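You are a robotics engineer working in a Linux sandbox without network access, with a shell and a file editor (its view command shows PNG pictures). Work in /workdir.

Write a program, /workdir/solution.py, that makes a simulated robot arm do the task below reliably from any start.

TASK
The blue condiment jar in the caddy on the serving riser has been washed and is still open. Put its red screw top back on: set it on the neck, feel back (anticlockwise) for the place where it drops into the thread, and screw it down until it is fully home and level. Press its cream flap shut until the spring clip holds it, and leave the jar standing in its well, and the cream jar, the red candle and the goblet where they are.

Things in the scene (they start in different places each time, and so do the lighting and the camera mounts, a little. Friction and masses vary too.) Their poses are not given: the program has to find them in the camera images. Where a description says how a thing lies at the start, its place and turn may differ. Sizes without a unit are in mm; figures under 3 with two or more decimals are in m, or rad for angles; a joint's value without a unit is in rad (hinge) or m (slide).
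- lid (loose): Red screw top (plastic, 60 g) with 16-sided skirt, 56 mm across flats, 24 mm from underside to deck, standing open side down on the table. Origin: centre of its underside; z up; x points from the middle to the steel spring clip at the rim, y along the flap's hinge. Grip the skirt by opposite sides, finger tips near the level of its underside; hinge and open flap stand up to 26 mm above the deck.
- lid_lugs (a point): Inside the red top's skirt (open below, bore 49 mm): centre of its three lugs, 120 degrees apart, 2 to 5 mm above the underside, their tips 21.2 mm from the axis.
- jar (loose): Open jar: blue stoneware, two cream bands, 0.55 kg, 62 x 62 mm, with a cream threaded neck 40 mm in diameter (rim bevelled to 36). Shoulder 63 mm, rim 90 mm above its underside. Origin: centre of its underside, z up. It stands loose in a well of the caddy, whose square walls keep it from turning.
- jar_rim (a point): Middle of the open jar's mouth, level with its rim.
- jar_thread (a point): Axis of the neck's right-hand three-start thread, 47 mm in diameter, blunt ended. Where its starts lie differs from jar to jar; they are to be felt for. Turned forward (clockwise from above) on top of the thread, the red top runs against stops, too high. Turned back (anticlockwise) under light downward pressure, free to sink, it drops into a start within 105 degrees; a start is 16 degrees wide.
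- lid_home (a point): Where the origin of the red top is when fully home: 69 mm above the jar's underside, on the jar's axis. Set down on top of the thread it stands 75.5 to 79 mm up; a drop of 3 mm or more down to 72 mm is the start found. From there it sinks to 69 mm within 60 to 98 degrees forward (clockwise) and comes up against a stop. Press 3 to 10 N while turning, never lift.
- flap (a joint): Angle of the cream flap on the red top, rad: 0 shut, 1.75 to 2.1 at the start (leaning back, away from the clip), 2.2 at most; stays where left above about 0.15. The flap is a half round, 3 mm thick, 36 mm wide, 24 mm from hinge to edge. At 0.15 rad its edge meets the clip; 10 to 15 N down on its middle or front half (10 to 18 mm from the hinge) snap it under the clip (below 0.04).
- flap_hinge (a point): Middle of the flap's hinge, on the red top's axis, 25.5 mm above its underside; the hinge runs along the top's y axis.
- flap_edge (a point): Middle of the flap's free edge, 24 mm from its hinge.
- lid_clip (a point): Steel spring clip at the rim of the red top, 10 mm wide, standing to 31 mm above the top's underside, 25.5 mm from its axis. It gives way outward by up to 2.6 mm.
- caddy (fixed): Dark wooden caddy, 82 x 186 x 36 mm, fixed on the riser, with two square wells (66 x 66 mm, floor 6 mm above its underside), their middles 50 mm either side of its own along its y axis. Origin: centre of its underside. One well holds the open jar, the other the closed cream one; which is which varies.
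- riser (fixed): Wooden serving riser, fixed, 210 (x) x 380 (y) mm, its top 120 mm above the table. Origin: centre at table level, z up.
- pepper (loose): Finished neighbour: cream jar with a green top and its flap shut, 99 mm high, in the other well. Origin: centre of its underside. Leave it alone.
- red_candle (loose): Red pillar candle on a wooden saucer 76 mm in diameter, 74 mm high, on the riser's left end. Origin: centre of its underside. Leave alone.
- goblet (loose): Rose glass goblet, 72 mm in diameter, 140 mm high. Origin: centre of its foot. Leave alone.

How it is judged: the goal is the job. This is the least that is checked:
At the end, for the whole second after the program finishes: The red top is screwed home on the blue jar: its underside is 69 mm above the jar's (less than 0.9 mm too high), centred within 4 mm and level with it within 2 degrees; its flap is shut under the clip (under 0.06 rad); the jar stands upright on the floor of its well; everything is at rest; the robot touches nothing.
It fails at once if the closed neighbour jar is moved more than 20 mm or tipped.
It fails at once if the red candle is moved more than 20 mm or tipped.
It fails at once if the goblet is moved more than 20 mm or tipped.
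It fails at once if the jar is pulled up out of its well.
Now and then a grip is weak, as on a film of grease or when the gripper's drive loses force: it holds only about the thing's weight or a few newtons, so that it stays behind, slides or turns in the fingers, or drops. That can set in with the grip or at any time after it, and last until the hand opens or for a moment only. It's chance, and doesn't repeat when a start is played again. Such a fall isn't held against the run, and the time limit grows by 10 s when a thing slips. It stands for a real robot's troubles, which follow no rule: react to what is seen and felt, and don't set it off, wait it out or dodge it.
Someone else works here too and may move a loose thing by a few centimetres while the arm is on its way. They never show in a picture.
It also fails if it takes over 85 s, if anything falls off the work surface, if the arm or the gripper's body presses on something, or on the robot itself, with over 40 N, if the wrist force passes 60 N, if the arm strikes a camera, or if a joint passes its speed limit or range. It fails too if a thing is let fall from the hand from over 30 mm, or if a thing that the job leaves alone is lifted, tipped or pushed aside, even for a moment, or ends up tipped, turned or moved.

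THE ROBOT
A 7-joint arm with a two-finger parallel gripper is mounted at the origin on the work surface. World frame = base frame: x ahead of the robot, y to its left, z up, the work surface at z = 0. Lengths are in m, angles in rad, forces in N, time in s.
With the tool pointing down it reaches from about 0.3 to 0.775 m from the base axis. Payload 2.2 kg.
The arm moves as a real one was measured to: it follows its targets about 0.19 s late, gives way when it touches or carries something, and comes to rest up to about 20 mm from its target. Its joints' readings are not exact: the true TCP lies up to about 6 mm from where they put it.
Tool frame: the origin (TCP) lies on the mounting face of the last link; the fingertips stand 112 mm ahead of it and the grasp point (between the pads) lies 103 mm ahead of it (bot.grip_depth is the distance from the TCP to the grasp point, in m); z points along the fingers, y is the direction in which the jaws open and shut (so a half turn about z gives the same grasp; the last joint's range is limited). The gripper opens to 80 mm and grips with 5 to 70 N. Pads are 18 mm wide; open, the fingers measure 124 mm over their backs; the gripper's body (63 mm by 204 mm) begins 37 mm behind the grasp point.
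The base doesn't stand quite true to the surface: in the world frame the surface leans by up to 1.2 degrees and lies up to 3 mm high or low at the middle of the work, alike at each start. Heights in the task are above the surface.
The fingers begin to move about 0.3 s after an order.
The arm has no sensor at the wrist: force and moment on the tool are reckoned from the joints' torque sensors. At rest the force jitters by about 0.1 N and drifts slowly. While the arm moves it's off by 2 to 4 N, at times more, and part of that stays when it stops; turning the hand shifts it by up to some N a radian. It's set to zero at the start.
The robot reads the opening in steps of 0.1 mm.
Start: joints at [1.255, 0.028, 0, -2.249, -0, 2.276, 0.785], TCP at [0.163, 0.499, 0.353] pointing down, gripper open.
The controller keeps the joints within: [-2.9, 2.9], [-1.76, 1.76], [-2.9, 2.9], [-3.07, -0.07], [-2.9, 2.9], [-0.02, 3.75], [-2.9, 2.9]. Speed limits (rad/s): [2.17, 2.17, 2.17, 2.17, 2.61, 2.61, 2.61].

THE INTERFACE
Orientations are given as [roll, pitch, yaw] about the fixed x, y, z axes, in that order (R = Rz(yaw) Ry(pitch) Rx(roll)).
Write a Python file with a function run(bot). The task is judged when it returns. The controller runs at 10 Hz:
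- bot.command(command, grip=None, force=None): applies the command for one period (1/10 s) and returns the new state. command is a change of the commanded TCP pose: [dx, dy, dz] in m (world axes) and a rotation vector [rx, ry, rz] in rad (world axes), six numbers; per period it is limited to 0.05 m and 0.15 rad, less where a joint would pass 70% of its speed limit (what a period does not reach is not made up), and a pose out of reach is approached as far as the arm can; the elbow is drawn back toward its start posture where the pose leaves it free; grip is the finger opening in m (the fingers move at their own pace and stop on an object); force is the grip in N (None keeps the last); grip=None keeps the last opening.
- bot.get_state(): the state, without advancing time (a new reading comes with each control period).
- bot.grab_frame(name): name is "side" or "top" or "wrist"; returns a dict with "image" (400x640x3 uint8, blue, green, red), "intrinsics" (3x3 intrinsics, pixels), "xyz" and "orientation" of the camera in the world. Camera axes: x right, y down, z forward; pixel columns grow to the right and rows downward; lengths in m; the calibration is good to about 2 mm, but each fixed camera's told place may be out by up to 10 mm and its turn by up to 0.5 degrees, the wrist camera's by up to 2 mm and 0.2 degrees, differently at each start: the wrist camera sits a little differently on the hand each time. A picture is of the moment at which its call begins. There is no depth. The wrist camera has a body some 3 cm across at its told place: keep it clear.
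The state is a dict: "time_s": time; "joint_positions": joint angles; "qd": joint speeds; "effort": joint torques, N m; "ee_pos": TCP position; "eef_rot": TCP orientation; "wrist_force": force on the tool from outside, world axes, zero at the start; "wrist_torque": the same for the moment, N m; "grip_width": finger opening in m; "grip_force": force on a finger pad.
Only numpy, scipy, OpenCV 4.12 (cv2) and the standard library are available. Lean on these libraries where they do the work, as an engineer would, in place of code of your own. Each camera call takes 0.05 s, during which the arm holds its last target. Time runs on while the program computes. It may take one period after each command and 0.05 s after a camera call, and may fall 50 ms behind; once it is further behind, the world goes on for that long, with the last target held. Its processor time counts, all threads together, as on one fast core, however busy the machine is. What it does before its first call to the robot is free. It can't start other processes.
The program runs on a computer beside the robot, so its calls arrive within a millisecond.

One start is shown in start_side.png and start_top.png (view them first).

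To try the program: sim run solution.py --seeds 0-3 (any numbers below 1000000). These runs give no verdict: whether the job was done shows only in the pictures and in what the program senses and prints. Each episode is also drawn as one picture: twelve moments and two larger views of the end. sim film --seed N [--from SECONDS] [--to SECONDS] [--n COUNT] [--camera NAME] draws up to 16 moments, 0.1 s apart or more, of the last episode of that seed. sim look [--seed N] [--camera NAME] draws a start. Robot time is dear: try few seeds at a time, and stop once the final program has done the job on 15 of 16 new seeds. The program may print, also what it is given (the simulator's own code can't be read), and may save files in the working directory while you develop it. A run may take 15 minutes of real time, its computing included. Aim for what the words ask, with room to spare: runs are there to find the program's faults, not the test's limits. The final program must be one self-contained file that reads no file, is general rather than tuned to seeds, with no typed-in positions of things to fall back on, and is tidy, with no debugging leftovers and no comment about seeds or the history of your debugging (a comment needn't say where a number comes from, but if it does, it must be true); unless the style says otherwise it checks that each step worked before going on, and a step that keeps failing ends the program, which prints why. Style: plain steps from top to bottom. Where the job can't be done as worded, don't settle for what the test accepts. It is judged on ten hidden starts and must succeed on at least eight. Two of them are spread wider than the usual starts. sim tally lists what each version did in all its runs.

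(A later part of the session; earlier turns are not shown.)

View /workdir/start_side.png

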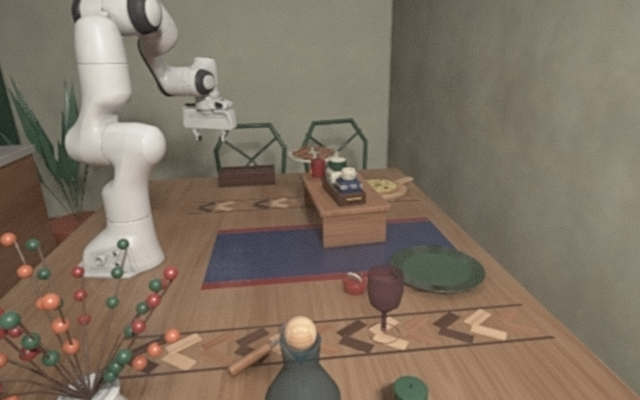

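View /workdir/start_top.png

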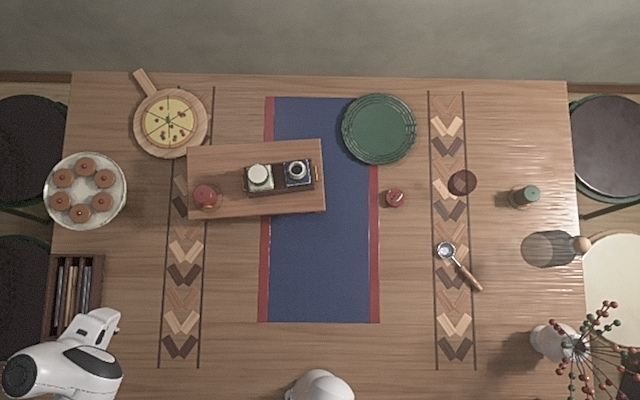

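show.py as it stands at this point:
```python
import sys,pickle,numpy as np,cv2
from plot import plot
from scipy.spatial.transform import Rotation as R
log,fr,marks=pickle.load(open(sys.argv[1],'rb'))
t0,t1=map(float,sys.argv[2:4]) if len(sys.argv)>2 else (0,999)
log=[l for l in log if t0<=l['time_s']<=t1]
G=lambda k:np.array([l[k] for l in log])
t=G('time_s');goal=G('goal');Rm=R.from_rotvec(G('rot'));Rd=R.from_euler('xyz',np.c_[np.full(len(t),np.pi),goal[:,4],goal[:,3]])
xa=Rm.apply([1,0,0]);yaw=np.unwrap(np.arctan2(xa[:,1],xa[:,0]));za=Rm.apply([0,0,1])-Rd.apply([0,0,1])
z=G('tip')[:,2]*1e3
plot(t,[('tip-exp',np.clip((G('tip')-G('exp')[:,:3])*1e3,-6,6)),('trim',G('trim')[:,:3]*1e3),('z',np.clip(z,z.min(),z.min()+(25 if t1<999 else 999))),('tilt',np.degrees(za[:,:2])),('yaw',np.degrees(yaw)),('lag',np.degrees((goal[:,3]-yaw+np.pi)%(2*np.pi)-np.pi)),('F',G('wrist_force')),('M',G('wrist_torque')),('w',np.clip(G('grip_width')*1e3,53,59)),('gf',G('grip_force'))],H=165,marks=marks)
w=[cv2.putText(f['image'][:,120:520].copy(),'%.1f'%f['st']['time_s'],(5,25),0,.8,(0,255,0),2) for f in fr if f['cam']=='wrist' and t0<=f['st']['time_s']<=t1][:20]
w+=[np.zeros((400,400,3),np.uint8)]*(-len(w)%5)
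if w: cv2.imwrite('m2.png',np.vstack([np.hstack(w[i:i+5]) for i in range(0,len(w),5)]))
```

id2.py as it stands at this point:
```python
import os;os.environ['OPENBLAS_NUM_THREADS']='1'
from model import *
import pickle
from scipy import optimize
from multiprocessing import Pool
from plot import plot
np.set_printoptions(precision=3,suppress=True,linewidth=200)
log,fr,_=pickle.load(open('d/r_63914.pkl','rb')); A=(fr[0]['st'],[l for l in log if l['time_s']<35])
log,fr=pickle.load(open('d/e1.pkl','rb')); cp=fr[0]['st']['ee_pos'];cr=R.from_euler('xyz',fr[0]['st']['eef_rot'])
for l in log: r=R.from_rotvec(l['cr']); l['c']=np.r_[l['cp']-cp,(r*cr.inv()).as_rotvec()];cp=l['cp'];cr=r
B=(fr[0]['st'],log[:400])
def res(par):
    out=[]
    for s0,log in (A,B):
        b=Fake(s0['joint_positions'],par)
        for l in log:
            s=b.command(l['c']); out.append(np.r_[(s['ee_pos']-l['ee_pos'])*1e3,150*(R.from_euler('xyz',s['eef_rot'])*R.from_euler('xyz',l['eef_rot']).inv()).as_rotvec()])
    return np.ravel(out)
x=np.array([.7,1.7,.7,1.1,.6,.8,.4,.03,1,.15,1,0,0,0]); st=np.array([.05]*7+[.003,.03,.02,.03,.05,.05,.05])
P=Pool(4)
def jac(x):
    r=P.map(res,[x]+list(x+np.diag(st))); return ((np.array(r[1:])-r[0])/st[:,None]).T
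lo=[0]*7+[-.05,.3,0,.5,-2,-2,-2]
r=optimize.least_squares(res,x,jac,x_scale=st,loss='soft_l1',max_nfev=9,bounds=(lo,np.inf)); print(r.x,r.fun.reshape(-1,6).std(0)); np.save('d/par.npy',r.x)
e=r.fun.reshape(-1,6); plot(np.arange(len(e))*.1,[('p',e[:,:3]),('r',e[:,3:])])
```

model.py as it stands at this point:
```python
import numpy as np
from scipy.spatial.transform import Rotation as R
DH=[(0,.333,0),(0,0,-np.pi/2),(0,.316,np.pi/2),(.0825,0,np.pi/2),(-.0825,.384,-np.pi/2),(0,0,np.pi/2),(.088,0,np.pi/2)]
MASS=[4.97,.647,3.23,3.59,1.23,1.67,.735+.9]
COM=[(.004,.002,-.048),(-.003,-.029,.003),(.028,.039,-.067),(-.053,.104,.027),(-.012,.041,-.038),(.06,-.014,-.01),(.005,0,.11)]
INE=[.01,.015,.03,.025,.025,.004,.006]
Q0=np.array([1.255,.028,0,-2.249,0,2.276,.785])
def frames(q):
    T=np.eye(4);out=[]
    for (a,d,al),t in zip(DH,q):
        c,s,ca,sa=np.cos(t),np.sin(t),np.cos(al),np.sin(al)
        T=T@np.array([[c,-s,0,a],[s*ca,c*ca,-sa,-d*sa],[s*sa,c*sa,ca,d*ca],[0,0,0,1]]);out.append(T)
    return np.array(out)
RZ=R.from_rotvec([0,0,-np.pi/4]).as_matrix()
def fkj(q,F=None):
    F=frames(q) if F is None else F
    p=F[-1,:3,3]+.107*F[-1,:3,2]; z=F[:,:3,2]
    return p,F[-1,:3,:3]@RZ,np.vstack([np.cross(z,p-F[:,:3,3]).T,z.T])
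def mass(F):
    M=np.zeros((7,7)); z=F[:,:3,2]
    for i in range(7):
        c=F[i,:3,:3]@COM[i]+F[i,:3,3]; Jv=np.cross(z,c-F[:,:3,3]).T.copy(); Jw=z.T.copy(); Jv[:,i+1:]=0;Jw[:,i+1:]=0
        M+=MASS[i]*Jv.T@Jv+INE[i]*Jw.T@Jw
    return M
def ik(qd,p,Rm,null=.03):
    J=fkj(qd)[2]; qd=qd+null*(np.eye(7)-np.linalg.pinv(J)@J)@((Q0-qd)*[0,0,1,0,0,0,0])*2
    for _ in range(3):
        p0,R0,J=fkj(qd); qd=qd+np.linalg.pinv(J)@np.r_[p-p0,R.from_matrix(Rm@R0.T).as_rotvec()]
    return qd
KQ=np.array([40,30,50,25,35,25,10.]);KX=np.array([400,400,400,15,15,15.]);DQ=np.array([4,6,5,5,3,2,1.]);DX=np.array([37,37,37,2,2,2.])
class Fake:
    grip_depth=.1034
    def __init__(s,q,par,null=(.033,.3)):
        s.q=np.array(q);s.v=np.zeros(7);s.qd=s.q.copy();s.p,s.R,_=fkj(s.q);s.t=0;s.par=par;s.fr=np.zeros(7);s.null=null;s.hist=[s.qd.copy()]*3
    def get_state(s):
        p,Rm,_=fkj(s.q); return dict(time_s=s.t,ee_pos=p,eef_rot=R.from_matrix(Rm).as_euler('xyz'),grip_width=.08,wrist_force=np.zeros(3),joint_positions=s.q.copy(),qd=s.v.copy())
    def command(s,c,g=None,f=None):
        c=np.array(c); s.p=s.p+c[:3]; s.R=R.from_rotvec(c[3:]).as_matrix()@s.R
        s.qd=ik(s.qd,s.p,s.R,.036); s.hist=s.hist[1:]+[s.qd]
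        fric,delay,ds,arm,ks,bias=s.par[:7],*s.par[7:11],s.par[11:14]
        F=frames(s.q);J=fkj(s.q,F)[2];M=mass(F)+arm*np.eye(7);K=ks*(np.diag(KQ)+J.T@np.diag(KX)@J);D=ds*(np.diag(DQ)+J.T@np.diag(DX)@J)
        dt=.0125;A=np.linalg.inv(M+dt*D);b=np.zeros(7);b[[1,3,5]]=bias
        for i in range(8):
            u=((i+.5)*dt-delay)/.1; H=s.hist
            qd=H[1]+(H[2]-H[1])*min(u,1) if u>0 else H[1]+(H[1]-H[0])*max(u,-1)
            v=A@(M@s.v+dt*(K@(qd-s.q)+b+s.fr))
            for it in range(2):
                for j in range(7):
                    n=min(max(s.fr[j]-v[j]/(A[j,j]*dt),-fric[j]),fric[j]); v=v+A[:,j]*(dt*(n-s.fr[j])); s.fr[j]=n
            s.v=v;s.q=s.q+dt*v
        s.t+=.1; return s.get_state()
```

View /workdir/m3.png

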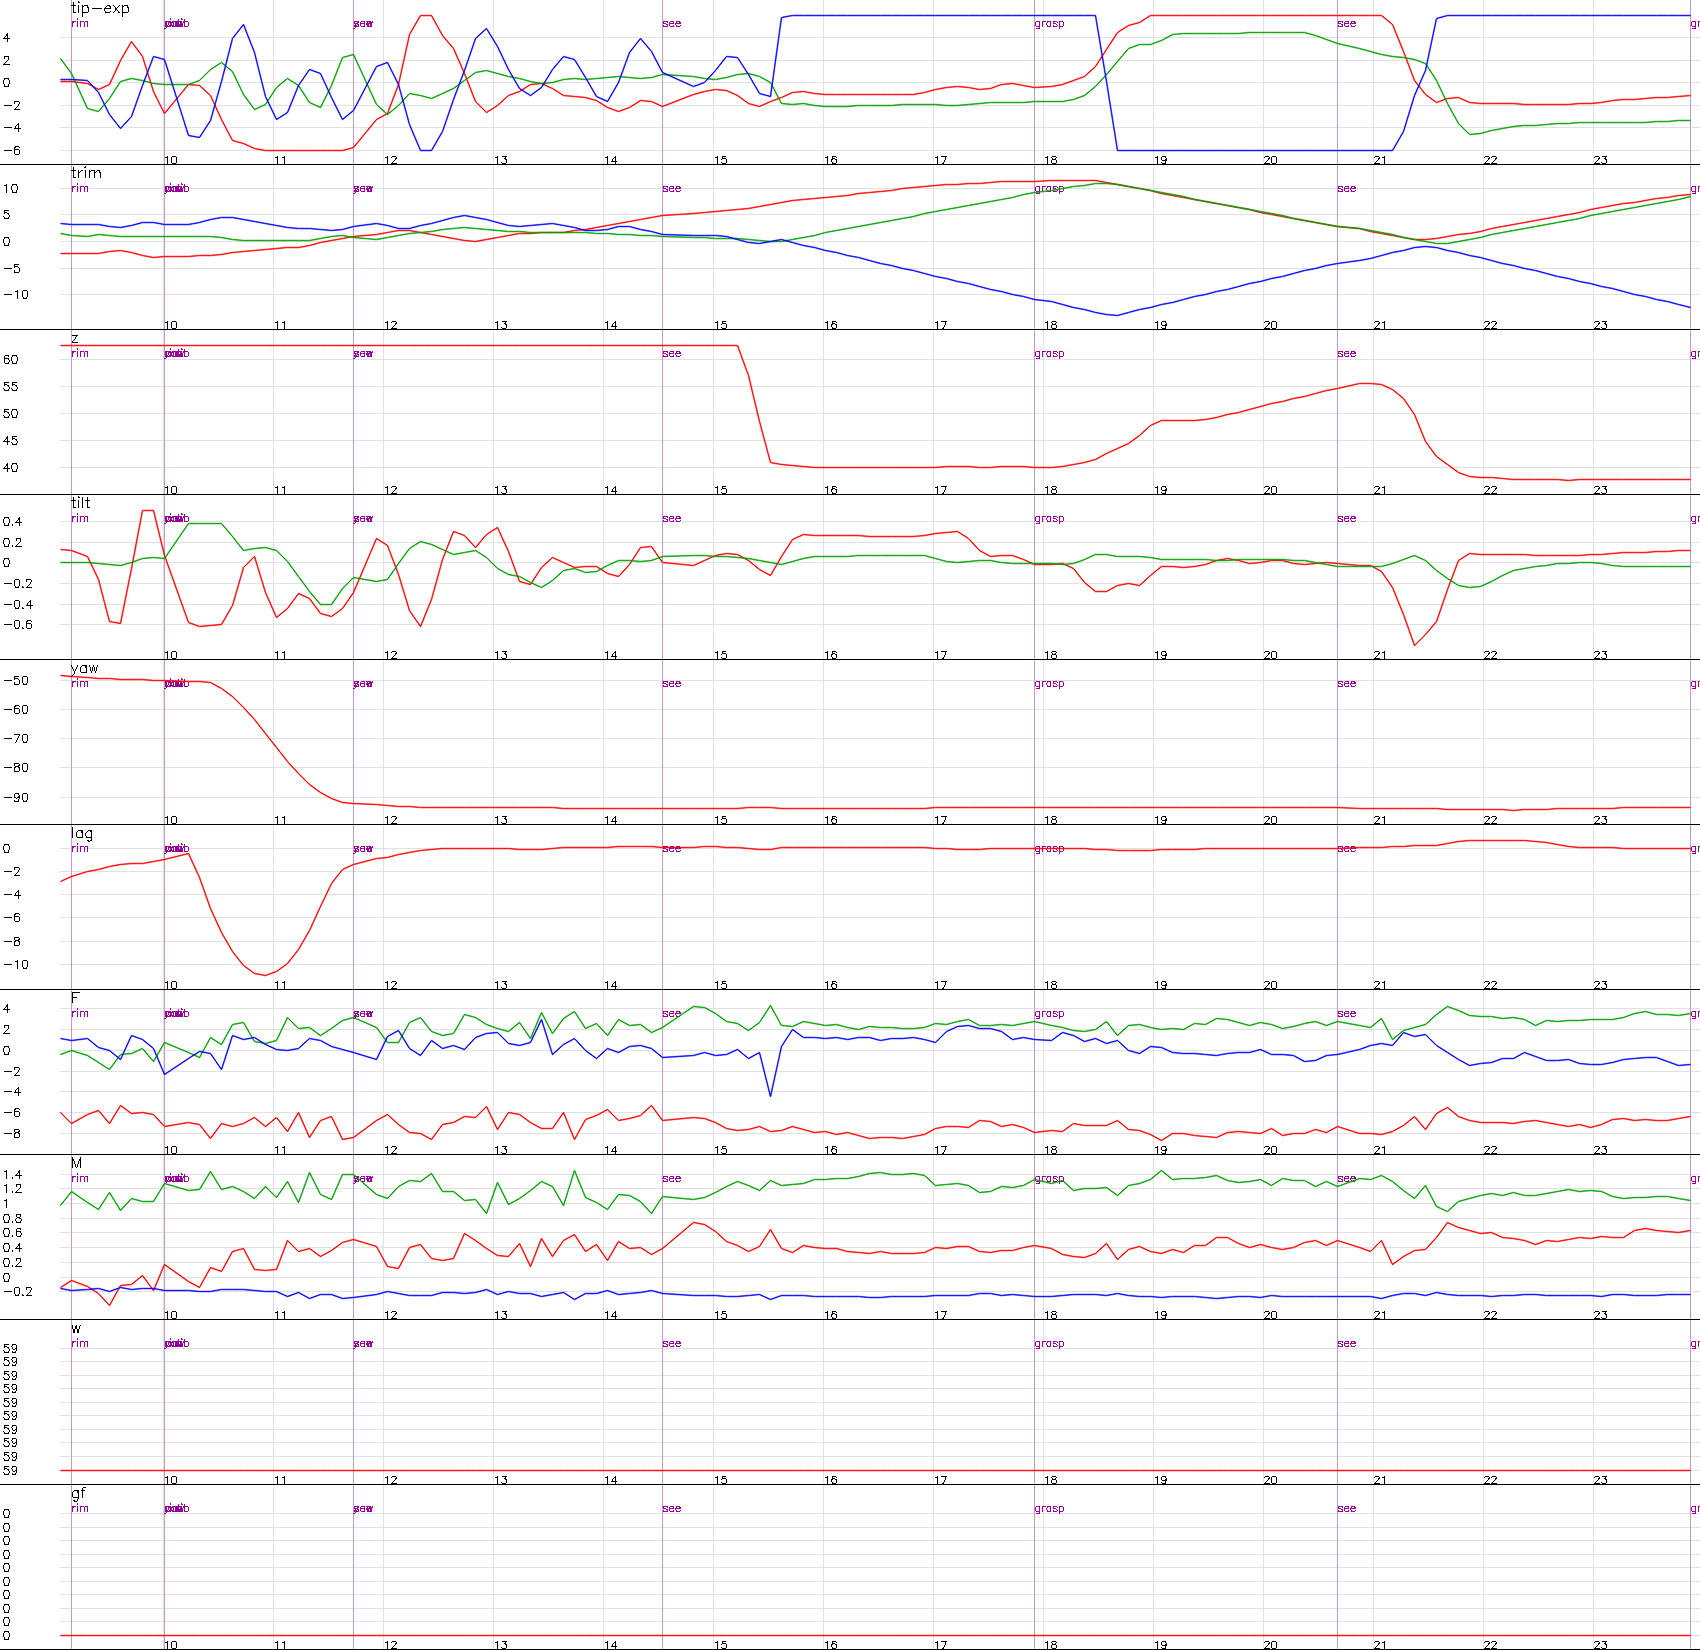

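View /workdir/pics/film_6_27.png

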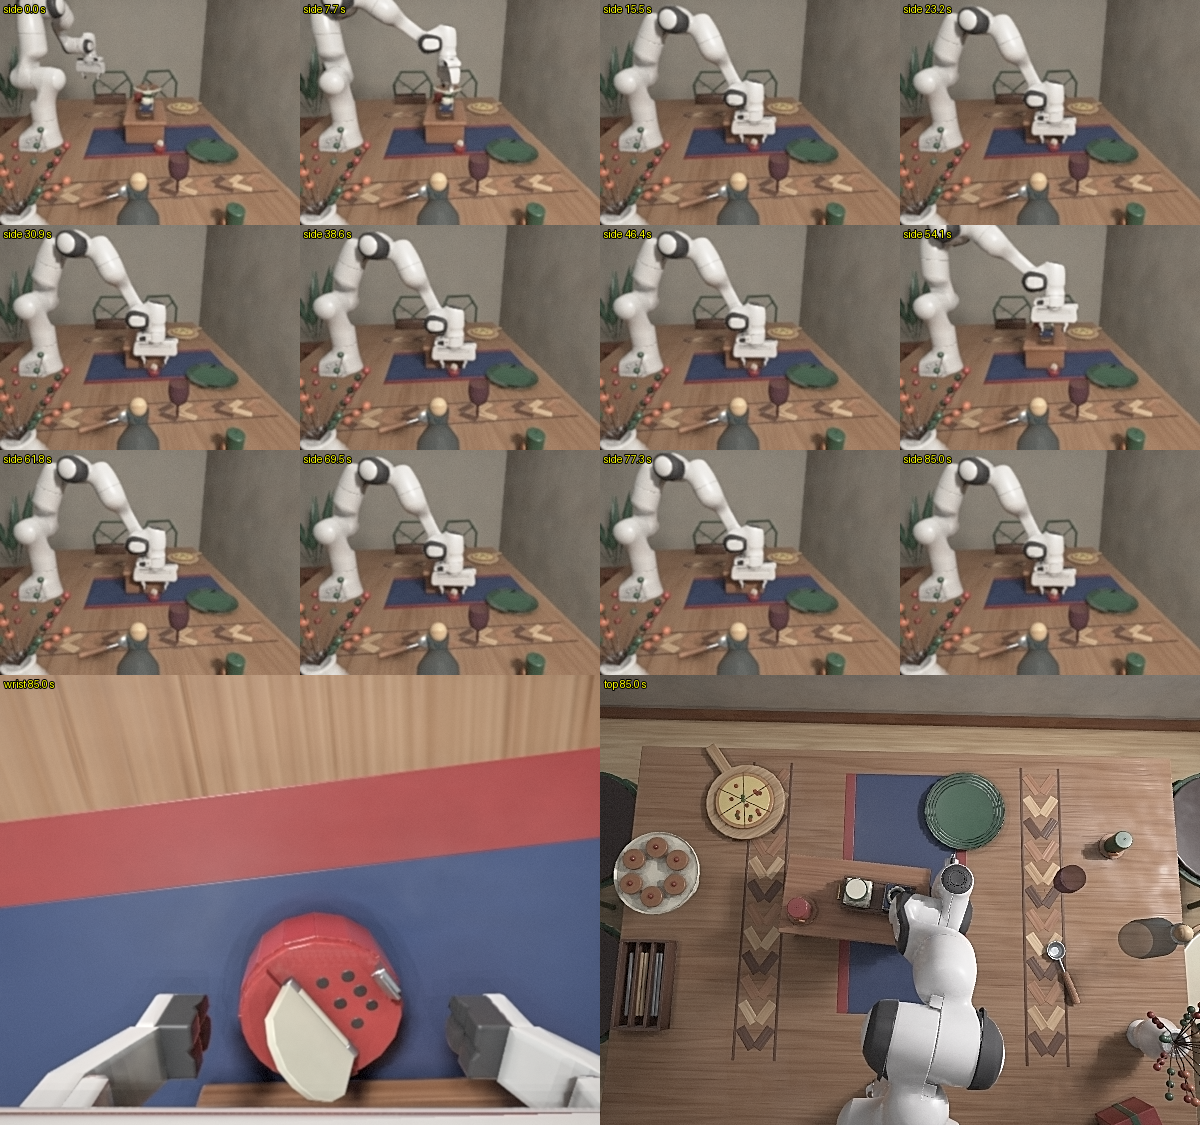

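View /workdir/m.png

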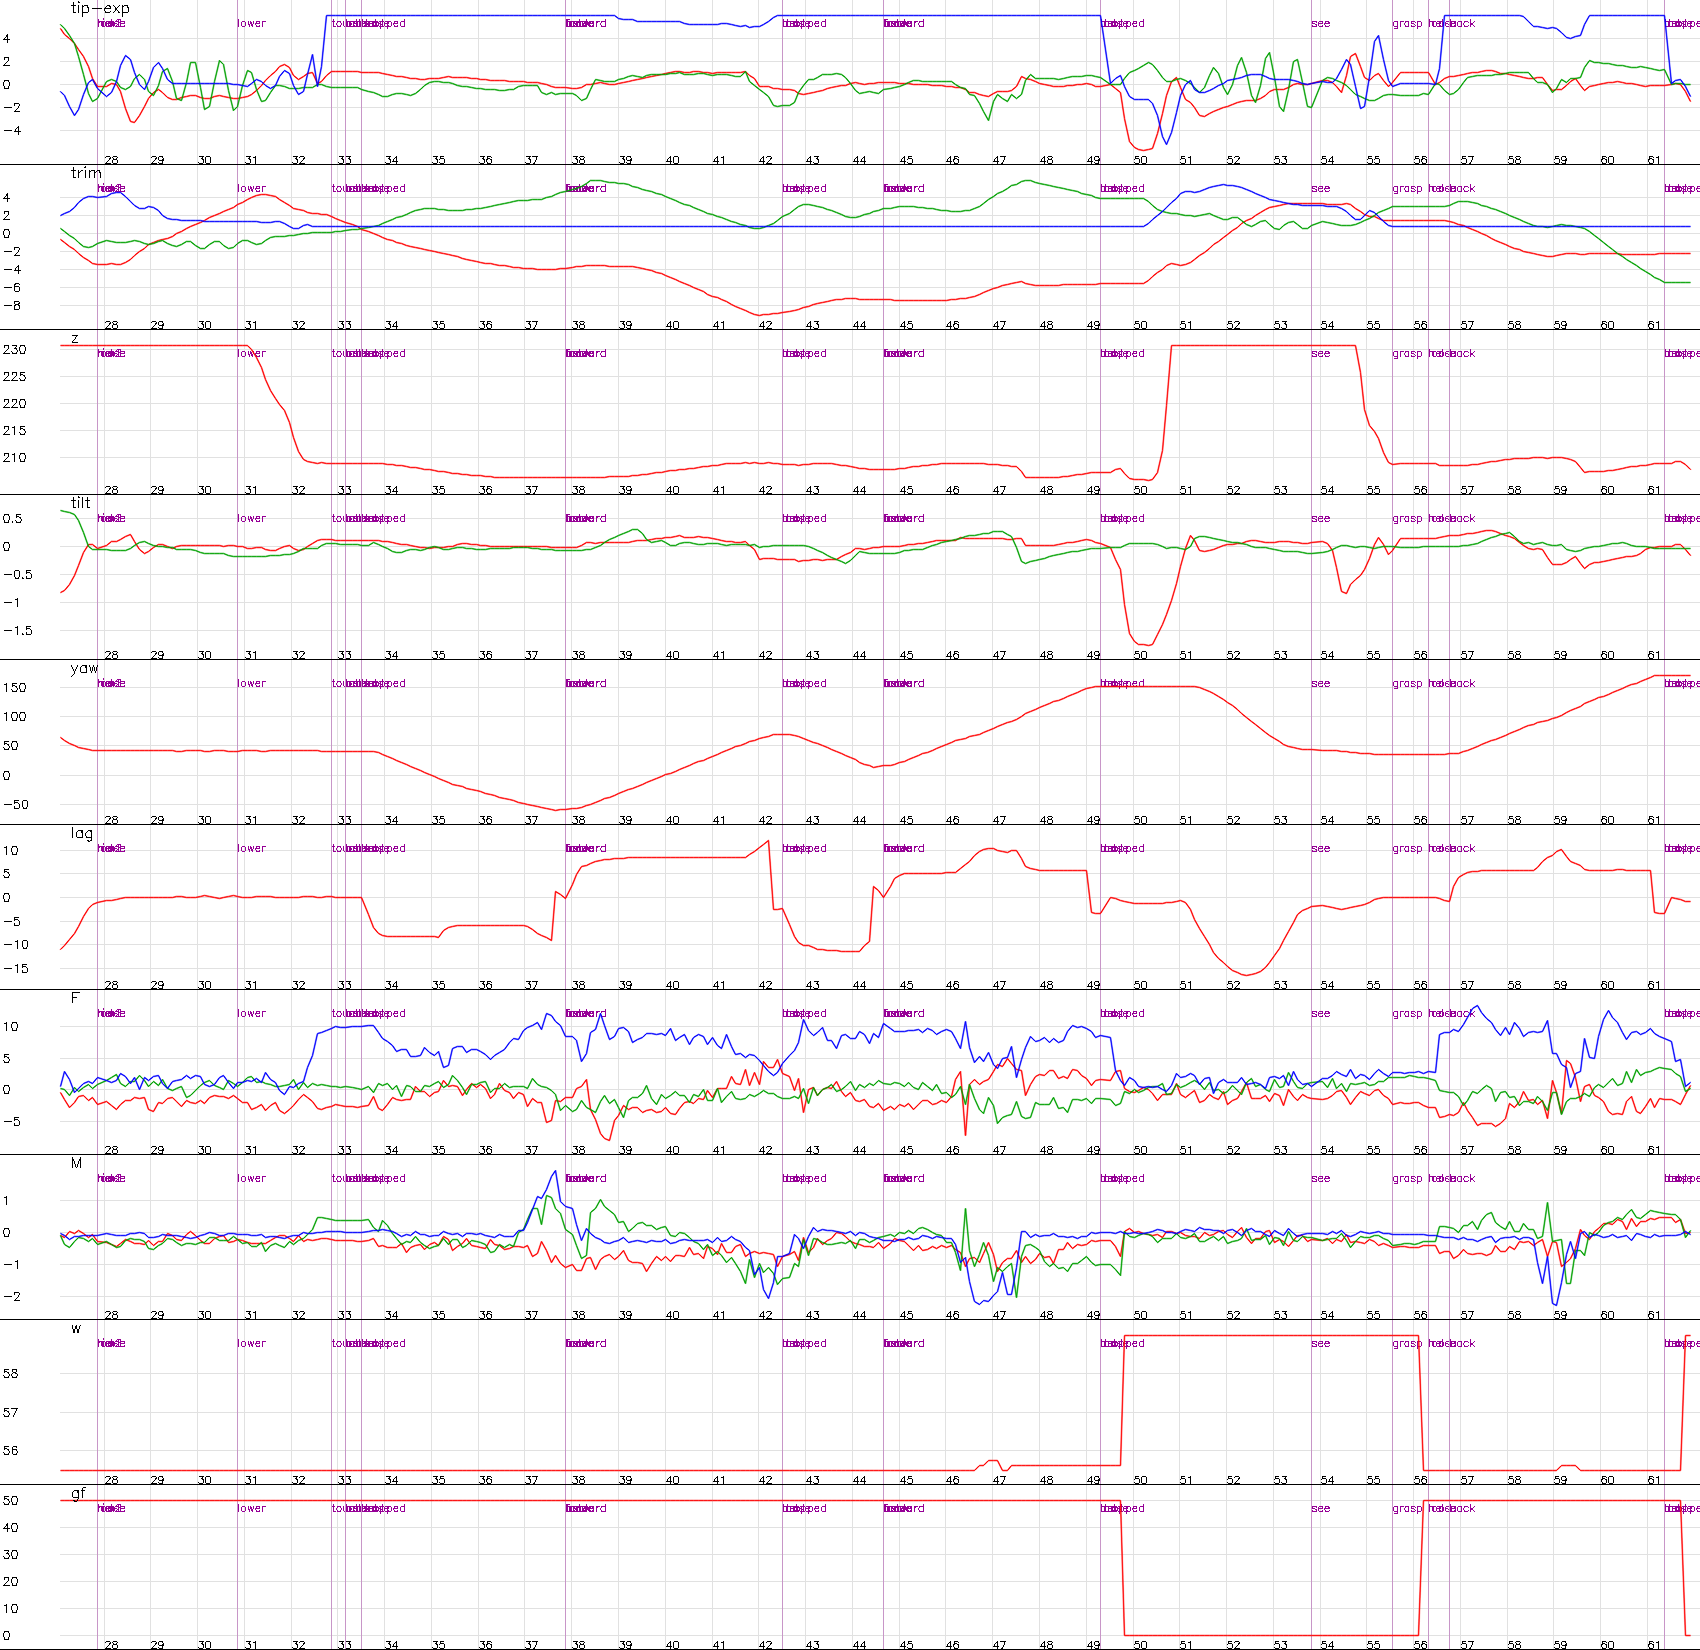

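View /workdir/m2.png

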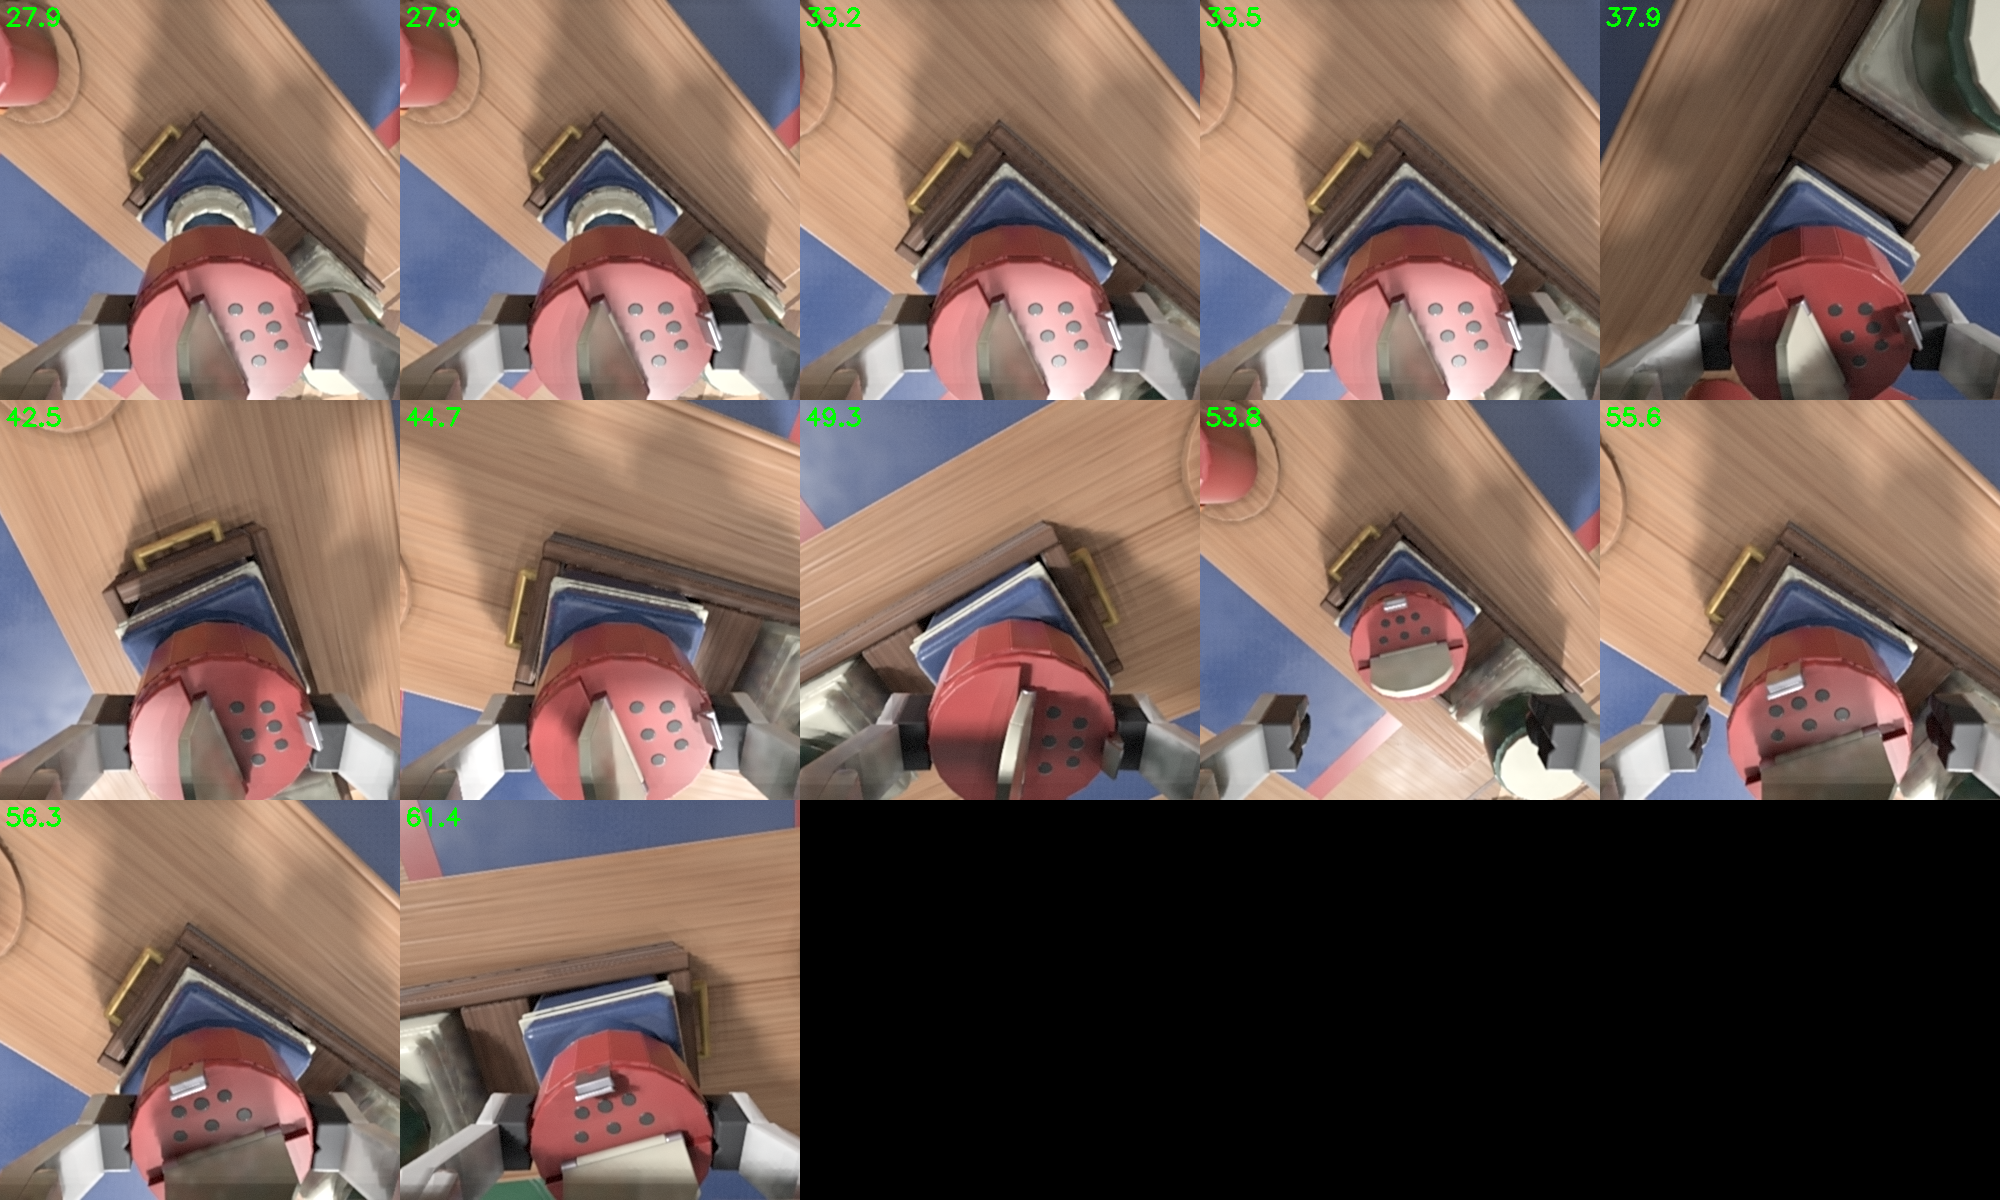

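```bash
cd /workdir; python3 - <<'E'
s=open('id2.py').read()
s=s.replace("def res(par):","""def load(n,T):
    log,fr,_=pickle.load(open(n,'rb')); out=[];t=None
    for l in log:
        if l['time_s']>T: break
        if t is not None: out+=[dict(c=np.zeros(6),skip=1)]*max(int(round((l['time_s']-t)/.1-.01))-1,0)
        out.append(l);t=l['time_s']
    return fr[0]['st'],out
SETS=[(A[0],A[1][:240]),load('d/r_29778.pkl',32),load('d/r_44655.pkl',27),load('d/r_91843.pkl',15)]
def res(par):""").replace("in (A,B):","in SETS:").replace("s=b.command(l['c']); out.append","s=b.command(l['c'])\n            if 'skip' not in l: out.append")
s=s.replace("x=np.array([.7,1.7,.7,1.1,.6,.8,.4,.03,1,.15,1,0,0,0])","x=np.r_[np.load('d/par.npy')[:14],1,1,1,1]").replace(".05,.05,.05])",".05,.05,.05,.03,.03,.03,.03])").replace("-2,-2,-2]","-2,-2,-2,0,0,0,0]").replace("max_nfev=9","max_nfev=12")
open('id2.py','w').write(s)
s=open('model.py').read()
s=s.replace("K=ks*(np.diag(KQ)+J.T@np.diag(KX)@J);D=ds*(np.diag(DQ)+J.T@np.diag(DX)@J)","K=ks*(np.diag(KQ)+J.T@np.diag(KX*np.repeat(s.par[14:16],3))@J);D=ds*(np.diag(DQ)+J.T@np.diag(DX*np.repeat(s.par[16:18],3))@J)")
open('model.py','w').write(s)
E
time python3 id2.py; cp m.png m3.png; python3 show.py d/r_44655.pkl 17 53
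```

View /workdir/m3.png

View /workdir/m.png

View /workdir/m2.png

```text
[ 1.171  1.264  0.842  0.988  0.961  0.844  0.611  0.078  1.15   0.018  1.044  1.315 -0.666 -0.173  1.056  1.194  0.958  1.06 ] [0.976 1.557 1.438 0.587 0.668 0.461]

real	3m35.280s
user	10m6.399s
sys	0m0.581s
```

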